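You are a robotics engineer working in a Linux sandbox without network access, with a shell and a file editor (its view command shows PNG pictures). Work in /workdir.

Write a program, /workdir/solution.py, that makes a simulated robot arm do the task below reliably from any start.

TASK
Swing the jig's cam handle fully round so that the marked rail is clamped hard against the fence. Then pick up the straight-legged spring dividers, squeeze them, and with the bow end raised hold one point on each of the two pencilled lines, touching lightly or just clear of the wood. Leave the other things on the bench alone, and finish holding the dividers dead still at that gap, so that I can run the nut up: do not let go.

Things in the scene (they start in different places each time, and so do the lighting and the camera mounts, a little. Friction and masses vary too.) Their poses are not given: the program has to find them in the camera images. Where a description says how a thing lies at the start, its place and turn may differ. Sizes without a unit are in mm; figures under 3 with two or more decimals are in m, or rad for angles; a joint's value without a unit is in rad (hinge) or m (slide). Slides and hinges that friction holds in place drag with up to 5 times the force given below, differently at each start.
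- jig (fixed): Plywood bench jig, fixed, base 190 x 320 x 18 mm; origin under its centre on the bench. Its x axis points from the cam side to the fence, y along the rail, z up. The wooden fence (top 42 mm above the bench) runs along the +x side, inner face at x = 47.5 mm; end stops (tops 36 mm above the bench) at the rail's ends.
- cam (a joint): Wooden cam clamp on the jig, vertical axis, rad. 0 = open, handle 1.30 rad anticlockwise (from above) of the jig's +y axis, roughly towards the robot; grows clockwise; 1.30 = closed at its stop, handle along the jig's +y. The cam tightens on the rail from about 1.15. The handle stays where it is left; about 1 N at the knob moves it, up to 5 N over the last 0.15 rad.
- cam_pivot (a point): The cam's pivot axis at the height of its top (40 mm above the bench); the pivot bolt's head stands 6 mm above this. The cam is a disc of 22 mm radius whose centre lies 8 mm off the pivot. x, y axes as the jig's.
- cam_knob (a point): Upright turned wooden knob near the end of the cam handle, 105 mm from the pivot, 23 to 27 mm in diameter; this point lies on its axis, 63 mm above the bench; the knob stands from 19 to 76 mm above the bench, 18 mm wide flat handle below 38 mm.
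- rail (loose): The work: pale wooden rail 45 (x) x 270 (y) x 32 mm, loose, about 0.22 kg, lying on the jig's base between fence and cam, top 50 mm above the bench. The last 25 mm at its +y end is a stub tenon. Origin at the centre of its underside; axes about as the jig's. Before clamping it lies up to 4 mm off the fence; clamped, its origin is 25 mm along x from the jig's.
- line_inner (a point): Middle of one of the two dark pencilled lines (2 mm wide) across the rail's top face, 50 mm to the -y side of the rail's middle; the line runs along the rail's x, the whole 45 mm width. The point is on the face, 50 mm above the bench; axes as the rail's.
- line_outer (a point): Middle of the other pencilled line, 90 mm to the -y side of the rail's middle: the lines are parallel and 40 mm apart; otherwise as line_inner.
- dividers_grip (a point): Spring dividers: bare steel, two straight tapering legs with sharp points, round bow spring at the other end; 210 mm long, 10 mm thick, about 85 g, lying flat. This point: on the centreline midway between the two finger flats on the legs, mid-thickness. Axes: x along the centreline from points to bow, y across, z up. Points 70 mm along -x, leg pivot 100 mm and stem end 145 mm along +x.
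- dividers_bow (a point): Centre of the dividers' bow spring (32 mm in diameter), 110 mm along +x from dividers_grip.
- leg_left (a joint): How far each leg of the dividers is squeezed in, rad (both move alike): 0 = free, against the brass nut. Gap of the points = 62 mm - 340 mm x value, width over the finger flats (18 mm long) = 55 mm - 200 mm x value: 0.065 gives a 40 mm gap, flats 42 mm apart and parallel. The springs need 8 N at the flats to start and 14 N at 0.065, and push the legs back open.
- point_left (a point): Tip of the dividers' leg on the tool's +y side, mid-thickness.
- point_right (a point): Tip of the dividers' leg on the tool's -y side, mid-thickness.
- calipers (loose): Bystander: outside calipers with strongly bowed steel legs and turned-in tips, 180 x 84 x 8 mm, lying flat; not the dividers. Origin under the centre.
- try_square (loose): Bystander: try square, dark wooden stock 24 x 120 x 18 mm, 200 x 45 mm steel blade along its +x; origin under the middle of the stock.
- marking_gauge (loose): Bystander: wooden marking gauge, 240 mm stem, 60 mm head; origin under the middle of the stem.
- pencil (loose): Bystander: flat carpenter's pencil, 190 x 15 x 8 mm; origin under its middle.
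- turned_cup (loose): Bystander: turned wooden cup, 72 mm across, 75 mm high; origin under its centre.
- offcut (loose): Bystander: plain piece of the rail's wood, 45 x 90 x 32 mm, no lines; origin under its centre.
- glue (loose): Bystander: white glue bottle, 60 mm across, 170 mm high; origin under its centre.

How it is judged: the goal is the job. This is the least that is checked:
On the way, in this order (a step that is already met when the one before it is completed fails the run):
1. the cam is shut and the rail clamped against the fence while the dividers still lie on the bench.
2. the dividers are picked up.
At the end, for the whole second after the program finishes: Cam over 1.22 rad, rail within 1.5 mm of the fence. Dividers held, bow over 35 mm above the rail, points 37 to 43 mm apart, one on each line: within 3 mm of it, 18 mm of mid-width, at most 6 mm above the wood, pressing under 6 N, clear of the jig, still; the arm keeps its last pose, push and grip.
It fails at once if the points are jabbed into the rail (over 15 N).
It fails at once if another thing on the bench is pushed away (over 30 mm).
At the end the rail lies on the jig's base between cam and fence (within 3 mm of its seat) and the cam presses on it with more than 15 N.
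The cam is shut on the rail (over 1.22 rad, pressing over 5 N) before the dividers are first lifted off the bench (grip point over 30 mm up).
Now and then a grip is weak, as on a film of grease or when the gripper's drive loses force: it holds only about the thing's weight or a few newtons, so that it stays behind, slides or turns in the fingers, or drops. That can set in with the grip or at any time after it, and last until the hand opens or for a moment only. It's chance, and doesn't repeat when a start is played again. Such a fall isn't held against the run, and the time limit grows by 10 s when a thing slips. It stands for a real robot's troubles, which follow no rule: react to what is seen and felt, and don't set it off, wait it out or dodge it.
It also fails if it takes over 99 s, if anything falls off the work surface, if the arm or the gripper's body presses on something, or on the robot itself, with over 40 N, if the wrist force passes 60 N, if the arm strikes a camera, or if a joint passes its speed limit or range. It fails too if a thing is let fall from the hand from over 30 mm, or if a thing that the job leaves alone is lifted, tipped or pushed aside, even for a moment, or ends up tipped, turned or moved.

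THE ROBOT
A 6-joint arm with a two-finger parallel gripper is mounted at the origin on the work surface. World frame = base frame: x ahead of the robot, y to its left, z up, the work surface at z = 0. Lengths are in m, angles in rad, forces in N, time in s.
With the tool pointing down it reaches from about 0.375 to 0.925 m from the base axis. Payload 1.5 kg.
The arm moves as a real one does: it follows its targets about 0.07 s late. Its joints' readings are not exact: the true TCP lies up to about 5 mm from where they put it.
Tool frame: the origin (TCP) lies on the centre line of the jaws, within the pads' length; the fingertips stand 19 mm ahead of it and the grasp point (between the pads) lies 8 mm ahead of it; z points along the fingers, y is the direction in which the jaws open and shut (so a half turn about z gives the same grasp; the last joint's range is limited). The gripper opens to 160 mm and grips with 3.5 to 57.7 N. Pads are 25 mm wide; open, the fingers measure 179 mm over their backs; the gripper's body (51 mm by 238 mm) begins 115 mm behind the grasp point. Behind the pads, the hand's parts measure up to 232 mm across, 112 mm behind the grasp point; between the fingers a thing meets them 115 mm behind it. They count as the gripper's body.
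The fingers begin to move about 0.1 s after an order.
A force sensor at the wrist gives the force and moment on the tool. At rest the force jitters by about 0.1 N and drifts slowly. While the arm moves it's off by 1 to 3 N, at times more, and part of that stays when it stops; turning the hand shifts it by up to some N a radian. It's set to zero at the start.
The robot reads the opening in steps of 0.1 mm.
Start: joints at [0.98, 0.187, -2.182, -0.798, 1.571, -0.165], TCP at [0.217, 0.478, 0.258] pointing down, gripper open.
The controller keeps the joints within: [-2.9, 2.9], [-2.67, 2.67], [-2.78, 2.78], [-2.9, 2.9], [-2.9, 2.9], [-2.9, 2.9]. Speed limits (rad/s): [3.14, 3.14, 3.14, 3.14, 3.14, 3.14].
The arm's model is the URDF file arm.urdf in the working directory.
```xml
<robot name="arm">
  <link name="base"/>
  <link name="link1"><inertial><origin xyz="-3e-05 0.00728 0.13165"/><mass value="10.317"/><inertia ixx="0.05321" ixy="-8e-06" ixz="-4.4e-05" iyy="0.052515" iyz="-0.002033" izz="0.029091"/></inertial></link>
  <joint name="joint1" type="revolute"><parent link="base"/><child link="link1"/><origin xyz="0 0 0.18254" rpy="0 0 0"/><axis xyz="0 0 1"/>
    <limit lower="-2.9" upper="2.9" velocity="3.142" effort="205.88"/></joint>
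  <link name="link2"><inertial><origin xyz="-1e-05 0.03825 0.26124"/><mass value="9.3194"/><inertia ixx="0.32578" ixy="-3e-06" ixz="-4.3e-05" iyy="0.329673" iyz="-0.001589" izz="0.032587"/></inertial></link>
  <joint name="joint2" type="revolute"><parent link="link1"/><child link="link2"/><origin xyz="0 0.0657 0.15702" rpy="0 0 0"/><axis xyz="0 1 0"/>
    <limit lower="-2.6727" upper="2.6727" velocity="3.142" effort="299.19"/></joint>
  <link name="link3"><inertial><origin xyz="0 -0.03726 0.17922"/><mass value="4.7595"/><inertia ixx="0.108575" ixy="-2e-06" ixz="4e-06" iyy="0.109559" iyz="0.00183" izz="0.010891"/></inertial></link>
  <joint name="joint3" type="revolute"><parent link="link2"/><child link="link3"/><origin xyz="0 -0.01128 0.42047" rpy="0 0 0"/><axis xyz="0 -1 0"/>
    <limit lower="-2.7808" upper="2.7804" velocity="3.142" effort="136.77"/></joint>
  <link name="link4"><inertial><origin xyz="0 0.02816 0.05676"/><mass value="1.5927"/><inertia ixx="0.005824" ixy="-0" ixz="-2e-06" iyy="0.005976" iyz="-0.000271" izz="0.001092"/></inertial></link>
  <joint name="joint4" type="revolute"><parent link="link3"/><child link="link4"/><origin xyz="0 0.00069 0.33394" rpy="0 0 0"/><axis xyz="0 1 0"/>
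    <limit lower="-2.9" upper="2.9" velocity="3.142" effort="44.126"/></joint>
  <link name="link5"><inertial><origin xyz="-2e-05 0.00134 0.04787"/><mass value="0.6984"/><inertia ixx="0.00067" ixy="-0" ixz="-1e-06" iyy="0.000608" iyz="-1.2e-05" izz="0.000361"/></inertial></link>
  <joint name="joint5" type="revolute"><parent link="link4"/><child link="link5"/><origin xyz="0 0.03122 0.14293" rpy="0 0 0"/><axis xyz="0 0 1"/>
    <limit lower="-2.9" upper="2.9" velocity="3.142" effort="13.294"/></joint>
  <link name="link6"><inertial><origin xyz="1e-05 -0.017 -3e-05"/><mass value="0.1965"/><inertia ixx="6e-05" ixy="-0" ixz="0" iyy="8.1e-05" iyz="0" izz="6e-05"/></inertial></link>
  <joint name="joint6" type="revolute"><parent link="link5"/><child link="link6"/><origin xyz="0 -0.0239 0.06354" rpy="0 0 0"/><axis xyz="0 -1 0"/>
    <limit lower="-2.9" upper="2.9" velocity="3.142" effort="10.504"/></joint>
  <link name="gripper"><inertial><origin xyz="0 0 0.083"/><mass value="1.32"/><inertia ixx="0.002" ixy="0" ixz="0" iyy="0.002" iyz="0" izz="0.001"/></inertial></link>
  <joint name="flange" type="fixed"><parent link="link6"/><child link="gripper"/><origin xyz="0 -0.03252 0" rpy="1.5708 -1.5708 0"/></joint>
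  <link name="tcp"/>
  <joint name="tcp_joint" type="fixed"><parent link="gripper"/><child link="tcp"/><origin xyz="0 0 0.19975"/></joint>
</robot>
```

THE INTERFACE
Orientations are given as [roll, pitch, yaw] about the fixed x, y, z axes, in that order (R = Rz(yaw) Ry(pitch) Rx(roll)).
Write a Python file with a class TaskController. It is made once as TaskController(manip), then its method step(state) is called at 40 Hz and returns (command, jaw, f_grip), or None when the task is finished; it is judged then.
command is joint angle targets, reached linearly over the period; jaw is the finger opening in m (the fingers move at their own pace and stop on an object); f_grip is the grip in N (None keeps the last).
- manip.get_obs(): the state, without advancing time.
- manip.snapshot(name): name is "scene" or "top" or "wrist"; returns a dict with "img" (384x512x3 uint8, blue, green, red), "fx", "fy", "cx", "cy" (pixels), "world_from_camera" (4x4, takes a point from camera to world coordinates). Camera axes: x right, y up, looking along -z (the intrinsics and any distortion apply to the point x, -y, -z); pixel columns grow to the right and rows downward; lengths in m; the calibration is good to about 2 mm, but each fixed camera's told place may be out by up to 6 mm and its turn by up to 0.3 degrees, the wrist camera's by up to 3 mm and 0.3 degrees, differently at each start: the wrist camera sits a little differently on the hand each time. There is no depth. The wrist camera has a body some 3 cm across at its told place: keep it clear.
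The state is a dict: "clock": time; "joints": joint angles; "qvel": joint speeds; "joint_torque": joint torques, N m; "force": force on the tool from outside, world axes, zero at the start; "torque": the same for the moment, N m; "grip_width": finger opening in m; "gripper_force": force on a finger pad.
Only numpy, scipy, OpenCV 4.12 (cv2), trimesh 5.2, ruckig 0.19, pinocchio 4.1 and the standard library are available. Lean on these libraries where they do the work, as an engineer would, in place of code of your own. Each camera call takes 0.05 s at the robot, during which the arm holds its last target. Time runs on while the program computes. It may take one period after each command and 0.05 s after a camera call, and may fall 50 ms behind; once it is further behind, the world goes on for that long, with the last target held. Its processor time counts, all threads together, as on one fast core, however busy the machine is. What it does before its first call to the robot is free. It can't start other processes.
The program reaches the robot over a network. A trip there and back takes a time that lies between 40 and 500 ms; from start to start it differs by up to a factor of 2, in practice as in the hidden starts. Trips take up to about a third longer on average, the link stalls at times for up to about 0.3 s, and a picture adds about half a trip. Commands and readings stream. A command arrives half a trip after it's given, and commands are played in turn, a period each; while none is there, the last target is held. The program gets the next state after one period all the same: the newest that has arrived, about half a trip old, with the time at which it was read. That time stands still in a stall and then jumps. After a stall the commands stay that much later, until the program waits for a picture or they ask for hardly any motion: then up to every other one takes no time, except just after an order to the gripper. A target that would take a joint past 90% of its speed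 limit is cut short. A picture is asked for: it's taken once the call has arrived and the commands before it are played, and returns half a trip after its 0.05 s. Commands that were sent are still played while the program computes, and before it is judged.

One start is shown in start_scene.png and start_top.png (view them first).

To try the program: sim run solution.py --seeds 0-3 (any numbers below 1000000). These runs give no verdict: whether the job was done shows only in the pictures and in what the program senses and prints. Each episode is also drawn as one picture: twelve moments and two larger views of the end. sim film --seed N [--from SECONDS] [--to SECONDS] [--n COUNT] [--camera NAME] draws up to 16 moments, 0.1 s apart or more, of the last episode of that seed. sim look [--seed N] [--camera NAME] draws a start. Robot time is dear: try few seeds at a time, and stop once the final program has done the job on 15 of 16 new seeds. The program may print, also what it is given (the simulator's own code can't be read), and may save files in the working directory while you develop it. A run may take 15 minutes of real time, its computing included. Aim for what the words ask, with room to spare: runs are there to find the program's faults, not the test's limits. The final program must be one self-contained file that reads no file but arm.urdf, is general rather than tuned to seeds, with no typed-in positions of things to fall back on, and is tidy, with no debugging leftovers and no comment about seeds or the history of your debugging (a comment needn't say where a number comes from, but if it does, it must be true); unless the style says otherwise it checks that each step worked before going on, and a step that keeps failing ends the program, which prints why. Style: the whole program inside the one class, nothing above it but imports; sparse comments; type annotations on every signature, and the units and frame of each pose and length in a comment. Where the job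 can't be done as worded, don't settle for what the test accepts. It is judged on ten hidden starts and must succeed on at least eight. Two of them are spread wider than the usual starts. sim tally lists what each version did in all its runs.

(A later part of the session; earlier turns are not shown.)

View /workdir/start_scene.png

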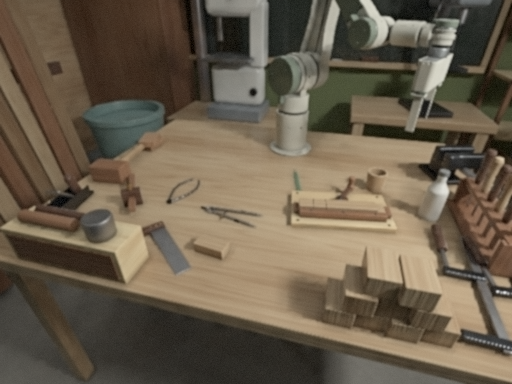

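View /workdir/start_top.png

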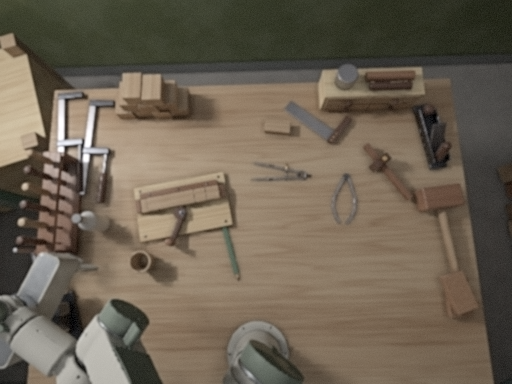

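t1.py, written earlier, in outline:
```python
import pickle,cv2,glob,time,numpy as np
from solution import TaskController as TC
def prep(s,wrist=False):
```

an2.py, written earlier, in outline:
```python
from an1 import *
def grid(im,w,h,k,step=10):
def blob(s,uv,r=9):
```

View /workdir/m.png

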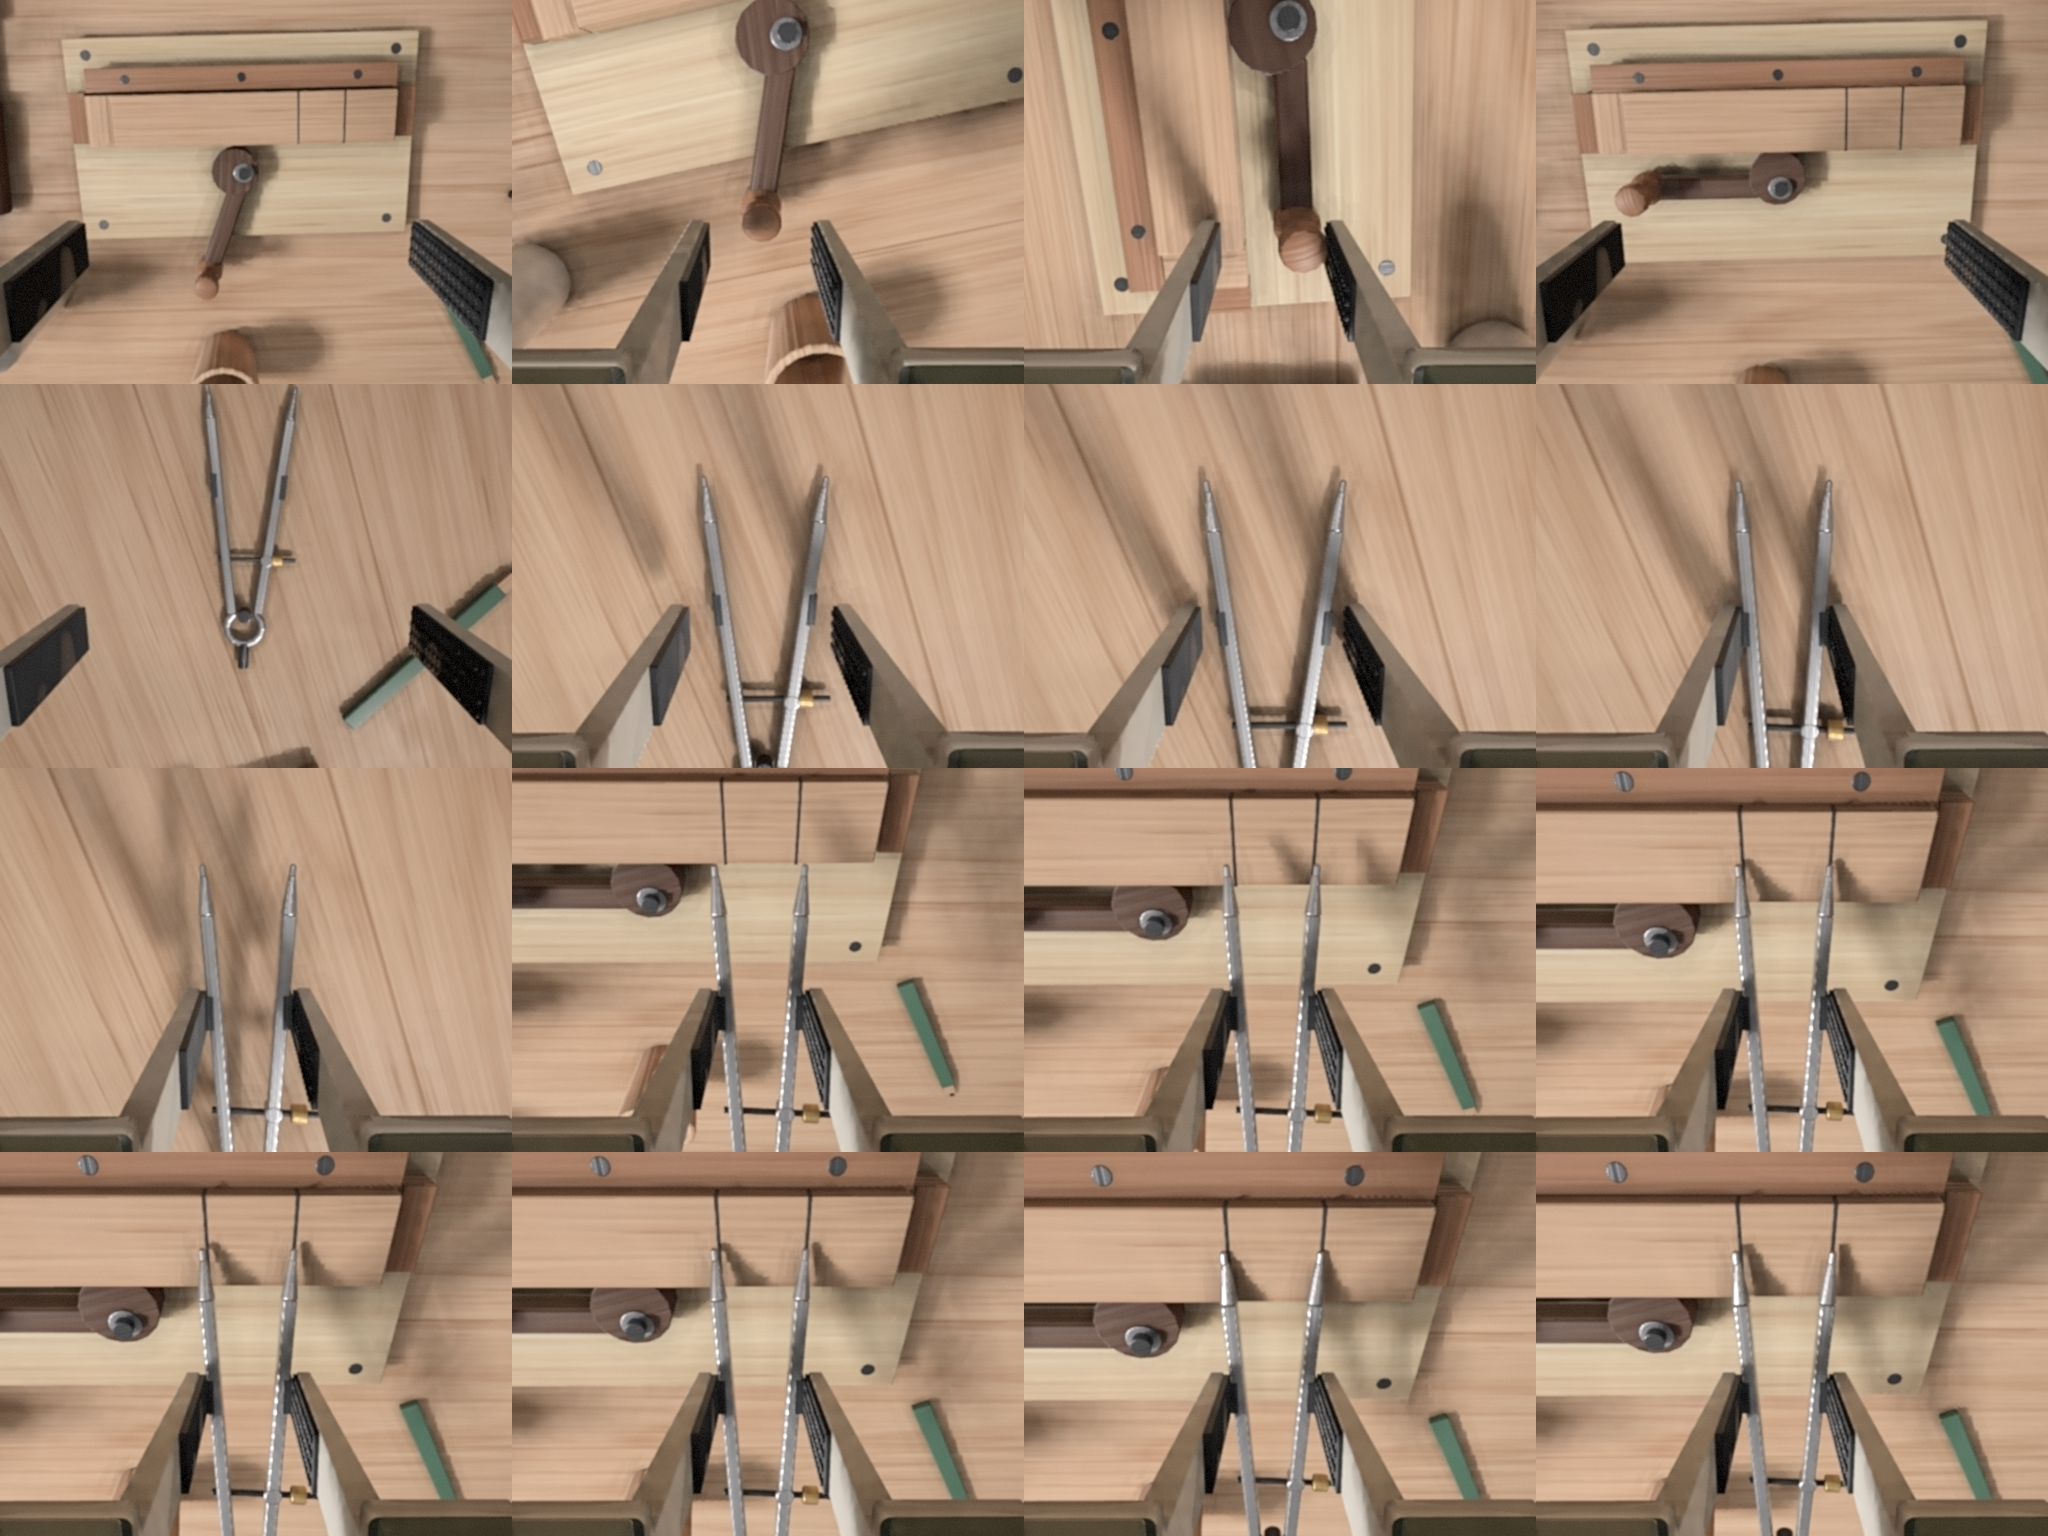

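```bash
cd /workdir; cat > t2.py <<'E'
from t1 import *
from scipy.optimize import least_squares
d=pickle.load(open(sorted(glob.glob('data/exp_*'))[0],'rb')); S=d['shots']
for s in S: c._add_layers(s)
jig=S[4]['jig']
from an2 import blob
def pr(s,P):
    r=np.c_[P,np.ones(len(P))]@c._projection(s).T; return r[:,:2]/r[:,2:]
out=[]
for i in (1,4,11,13):
    s=S[i]; p,n=c._fit_jig(s,jig,(8,4,3)); uv=pr(s,c._apply(c._matrix(p),c.SCREWS)); print(p,n)
    row=[]
    for u in uv:
        if 0<u[0]<512 and 0<u[1]<384: print((blob(s,u)-u).round(2),end=' ')
        a=cv2.getRectSubPix(s['img'],(25,25),tuple(u)); b=cv2.getRectSubPix(s['steel'],(25,25),tuple(u))
        row+=[a,np.dstack([(b*255).astype(np.uint8)]*3)]
    print(); out.append(np.hstack(row))
cv2.imwrite('m.png',cv2.resize(np.vstack(out),None,fx=5,fy=5,interpolation=cv2.INTER_NEAREST))
out=[]
for i in (5,6,7):
    s=S[i]; g=np.array([.4705,-.1115,.0064,0,0,1.2297])
    q,f=c._fit_dividers(s,g,[.003,.003,1e-5,1e-5,1e-5,.02]); print(q,f.mean())
    out.append(draw(s,c._placed(c._matrix(q),c._dividers(0)),f,k=4)[:,700:1400])
cv2.imwrite('m2.png',np.hstack(out))
E
python t2.py
```

View /workdir/m.png

View /workdir/m2.png

```text
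[ 0.58  0.3   0.    0.   -0.    0.  ] 5
[ 0.   -0.19] [0.24 0.33] [0.11 0.05] [ 0.12 -0.54] [ 0.39 -0.02] [0.67 0.05] [0.61 0.04] 
[ 0.58  0.3  -0.    0.   -0.    0.  ] 3
[-0.09 -0.15] [0.14 0.36] [-2.68  6.73] [18.31 12.34] [0.41 0.04] [0.81 0.1 ] [0.59 0.18] 
[ 0.58  0.3   0.    0.   -0.   -0.  ] 1
[ 1.49 -2.1 ] [ 1.46 -8.11] [ 3.18 -8.56] 
[ 0.58  0.29  0.    0.   -0.    0.  ] 3
[-0.68 -1.56] [0.39 0.08] [ 0.28 -0.12] 
[ 0.47 -0.11  0.01 -0.    0.    1.23] 0.9439252336448598
[ 0.47 -0.11  0.01  0.   -0.    1.23] 0.794392523364486
[ 0.47 -0.11  0.01 -0.    0.    1.23] 0.48598130841121495
```

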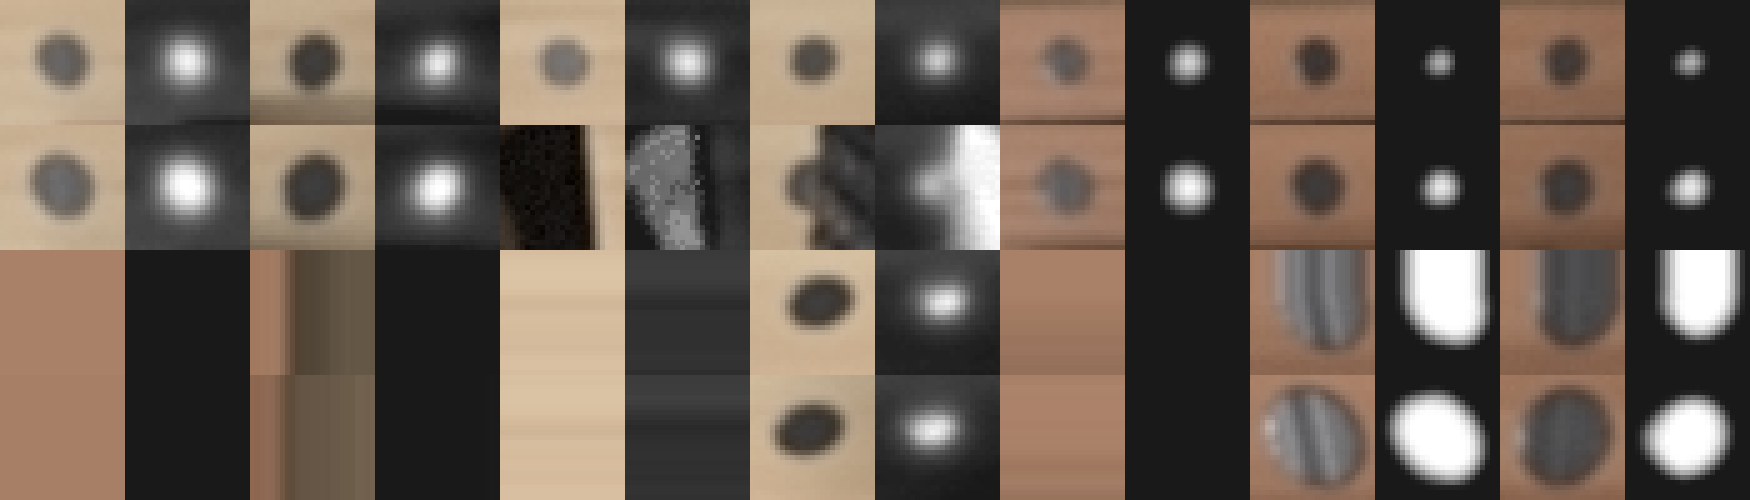

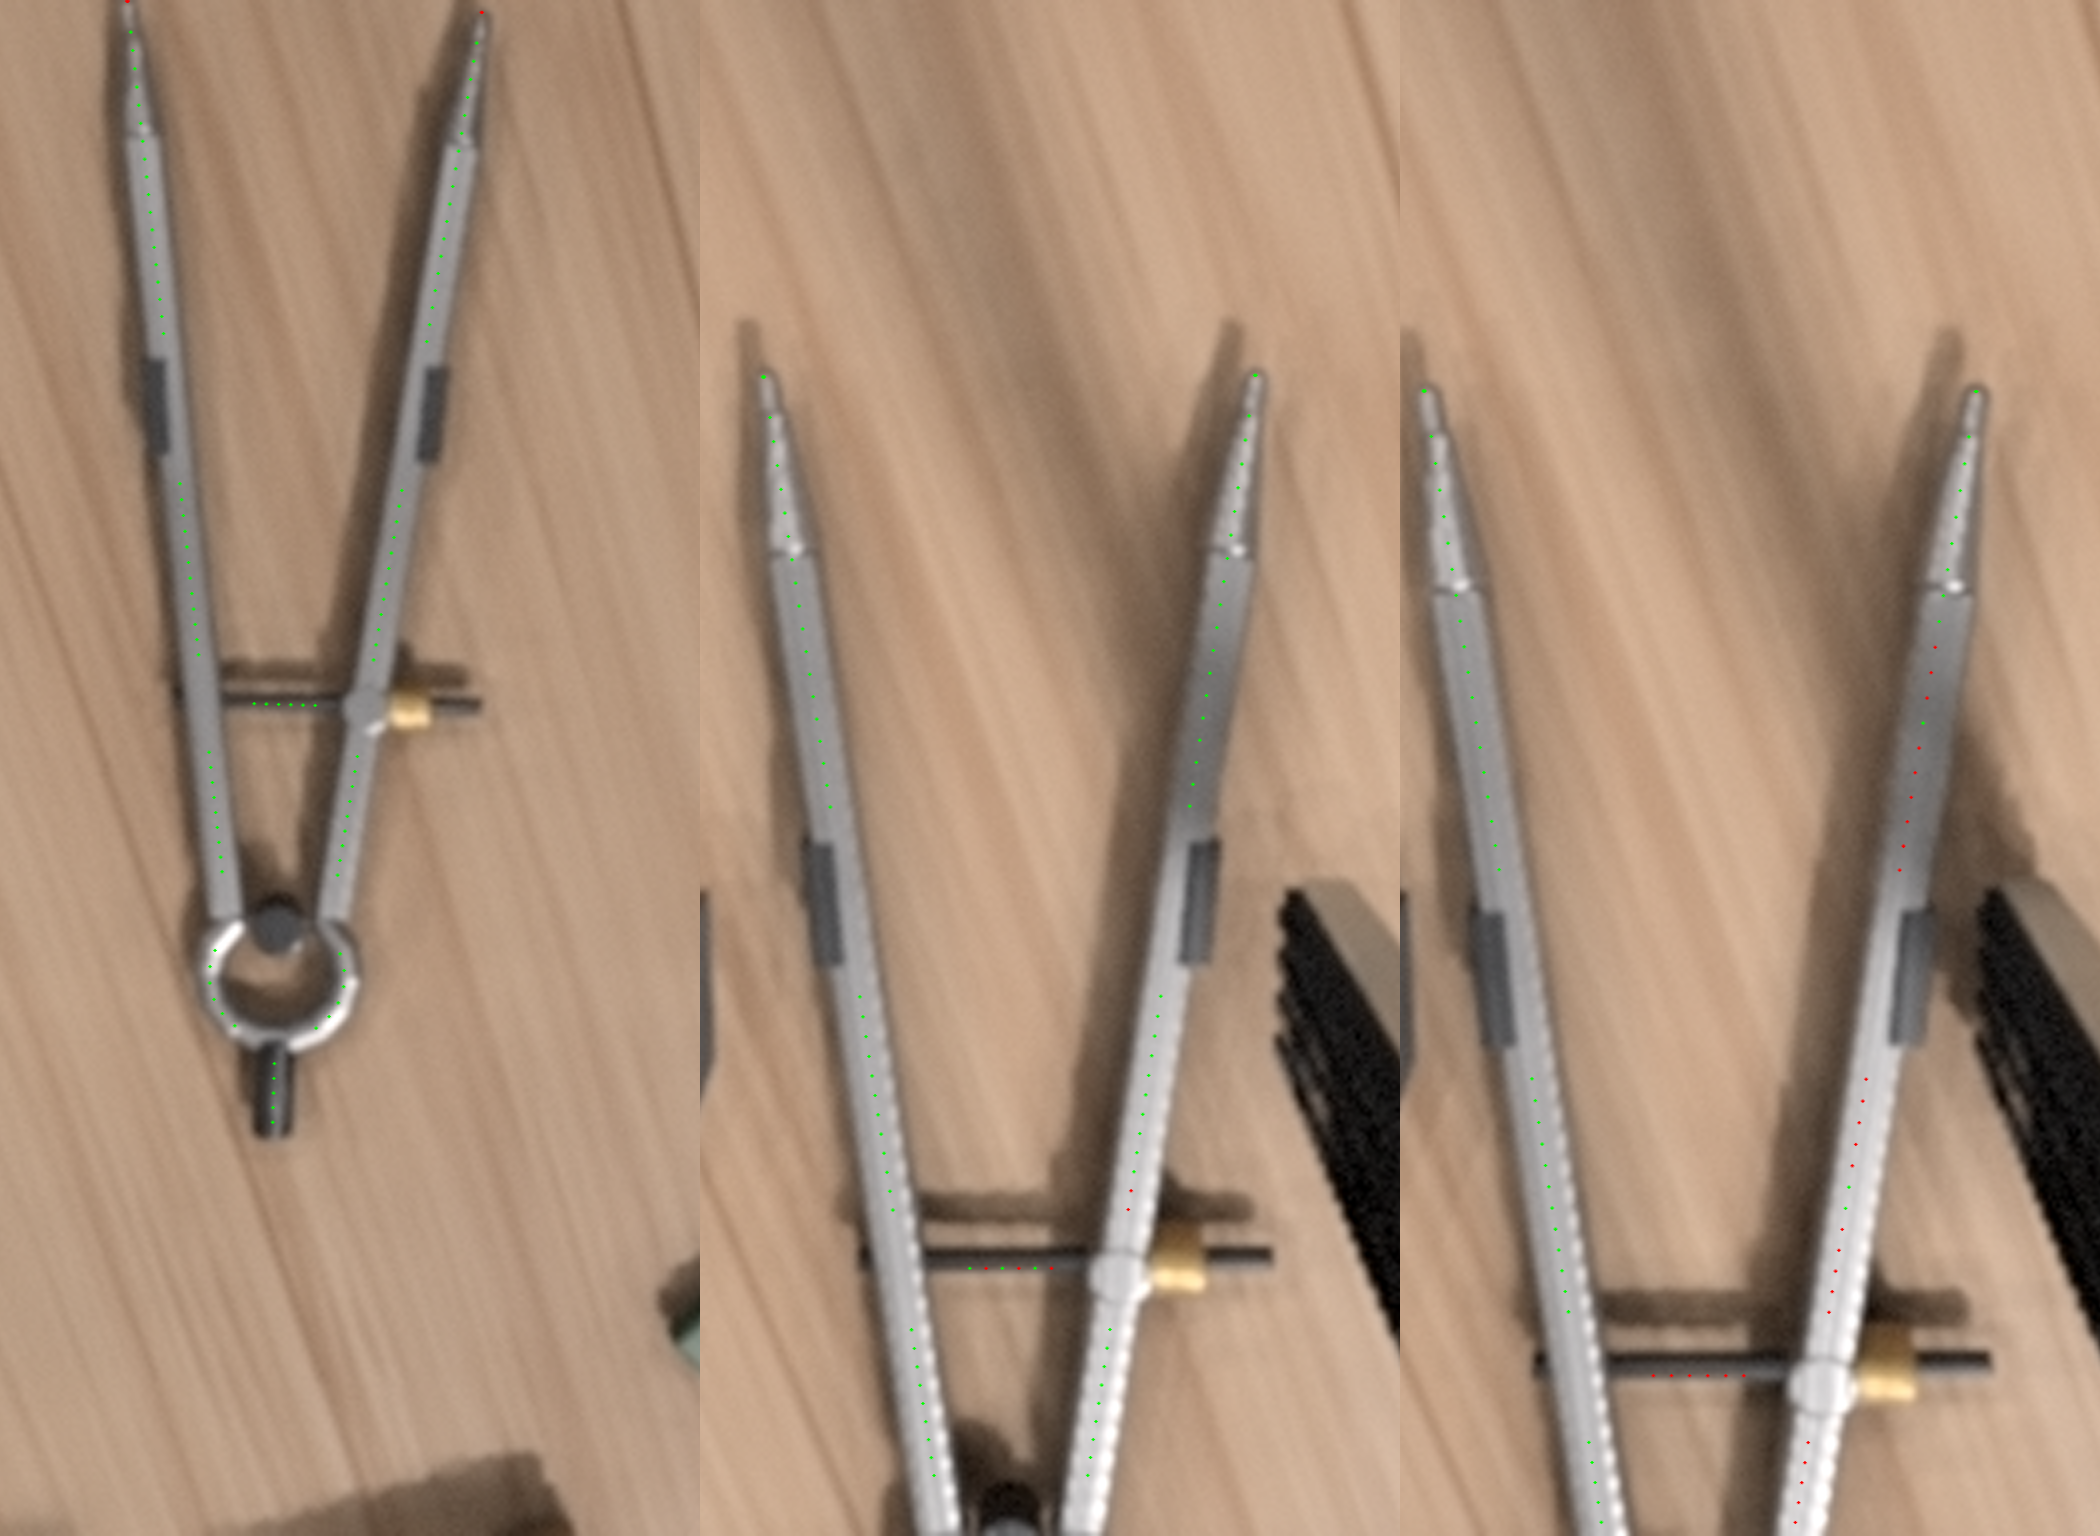

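```bash
cd /workdir; cat > t3.py <<'E'
from t1 import *
from scipy.optimize import least_squares
from an2 import blob
np.set_printoptions(precision=4,suppress=True,linewidth=150)
d=pickle.load(open(sorted(glob.glob('data/exp_*'))[0],'rb')); S=d['shots']
c.told_mount=d['told']; c.mount=d['mount']
o=[prep(s,1) for s in pickle.load(open('data/p1.pkl','rb'))]
for s in S: c._add_layers(s)
def pr(s,P,f=1):
    r=np.c_[P,np.ones(len(P))]@c._projection(s).T; uv=r[:,:2]/r[:,2:]; k=np.array([s['cx'],s['cy']]); return k+(uv-k)*f
jig=S[4]['jig']; obs=[]
for s,ids in ((S[1],range(7)),(S[4],[0,1,4,5,6]),(o[0],range(7)),(o[1],[0,1,4,5,6]),(S[3],[0,2,4,5]),(S[13],[3,5,6]),(S[-2],[3,5,6]),(S[2],[2,3])):
    ids=list(ids); obs.append((s,ids,np.array([blob(s,u,11) for u in pr(s,c._apply(c._matrix(jig),c.SCREWS[ids]))])))
def res(x):
    P=c.SCREWS.copy(); P[4:,0]+=x[0]; P[4:,2]+=x[1]; r=[]
    R=c._matrix(np.r_[0,0,0,x[3:6]])
    for i,(s,ids,uv) in enumerate(obs):
        e=x[6+6*i:12+6*i]; s=dict(s,camera=s['camera']@R)
        r+=[(pr(s,c._apply(c._matrix(jig+e),P[ids]),1+x[2])-uv).ravel()/.2,e/[.001,.001,.001,.002,.002,.002]]
    return np.concatenate(r)
r=least_squares(res,np.zeros(6+6*len(obs))); print(r.x[:6],np.sqrt(np.diag(np.linalg.inv(r.jac.T@r.jac)))[:6],r.cost); print(r.x[6:].reshape(-1,6)*1e3)
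# dividers
def model(m,sq=0):
    def leg(x,side,y=None): return [x,side*(m[0]-m[1]*x if y is None else y),0]
    ring = [[m[5] + 0.0138 * np.cos(a), 0.0138 * np.sin(a), 0] for a in np.arange(12) * np.pi / 6]
    parts=[c._stroke(leg(a,s),leg(b,s),r,n) for s in (1,-1) for a,b,r,n in ((-0.046, -0.012, 0.003, 12),(0.012, 0.047, 0.003, 12), (0.063, 0.09, 0.003, 9))]
    parts+=[c._stroke(leg(-.066,s,m[2]-.0005),leg(-.05,s,m[2]-.0025),.0018,8) for s in (1,-1)]
    parts += [c._stroke(ring[i], ring[i + 1], 0.0022, 2) for i in (1, 2, 3, 8, 9, 10)]
    parts.append(c._stroke([m[3], -0.007, 0], [m[3], 0.007, 0], 0.0018, 6))
    parts += [c._stroke([m[4],s*m[2]+1e-4,0],[m[4],s*m[2]-1e-4,0],0,3) for s in (1,-1)]
    return np.vstack(parts)
for s in (S[5],S[6],S[7],o[3],o[4],o[5],o[6]):
    g=np.array([.4705,-.1115,.0064,0,0,1.2297]); g,_=c._fit_dividers(s,g,[.003,.003,1e-5,1e-5,1e-5,.02])
    p,f=c._fit(s,s['steel'],lambda p:c._placed(c._matrix(p[:6]),model(p[6:])),np.r_[g,.0223,.124,.031,.0547,-.0695,.11],[.003,.003,1e-5,1e-5,1e-5,.02,.002,.02,.002,.003,1e-4,.003],(4,3,3),.05)
    print(p[:2]*1e3,p[6:]*1e3,f.mean())
E
python t3.py
```

```text
[-0.0001  0.0002  0.0012 -0.     -0.0033 -0.0005] [0.0001 0.0002 0.0012 0.0009 0.0007 0.0008] 43.20940827034909
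[[-0.3825 -2.312   2.9746  2.3653 -0.771  -0.1313]
 [-0.0652 -1.8698 -0.4029  2.1882  0.7104 -0.4178]
 [-0.114  -1.4946 -0.4986  2.0815 -0.5289 -0.2031]
 [-0.0277 -1.9634 -0.4953  2.534   0.4643 -0.2744]
 [ 1.0113 -0.1234 -0.8164  2.3157 -3.2496 -1.2207]
 [-0.5036 -2.7457  0.1114  2.3104 -2.5098 -0.832 ]
 [-0.4848 -2.7925  0.1477  2.3448 -2.0375 -1.1203]
 [-0.1493 -0.8966 -1.1672 -0.0646 -0.3852  0.4657]]
[ 471.4474 -110.6295] [ 22.344  124.8359  30.9259  53.6521 -69.4966 108.8604] 0.9716981132075472
[ 470.0559 -112.0368] [ 22.564  124.1714  30.835   54.0003 -69.4993 110.    ] 0.8867924528301887
[ 469.7282 -112.1181] [ 22.6617 123.7933  30.7669  53.8848 -69.4992 110.    ] 0.8113207547169812
[ 468.871  -110.8734] [ 22.2722 125.2682  31.0058  53.7668 -69.4961 108.3398] 1.0
[ 470.6005 -113.3882] [ 22.2068 124.9281  30.3055  53.4631 -69.4959 108.9219] 0.839622641509434
[ 470.1705 -114.3424] [ 22.3615 125.0359  29.8385  54.6473 -69.5    110.3347] 0.7358490566037735
[ 469.458  -110.9434] [ 22.4345 123.9999  30.9275  53.8841 -69.4984 109.2119] 0.9245283018867925
```

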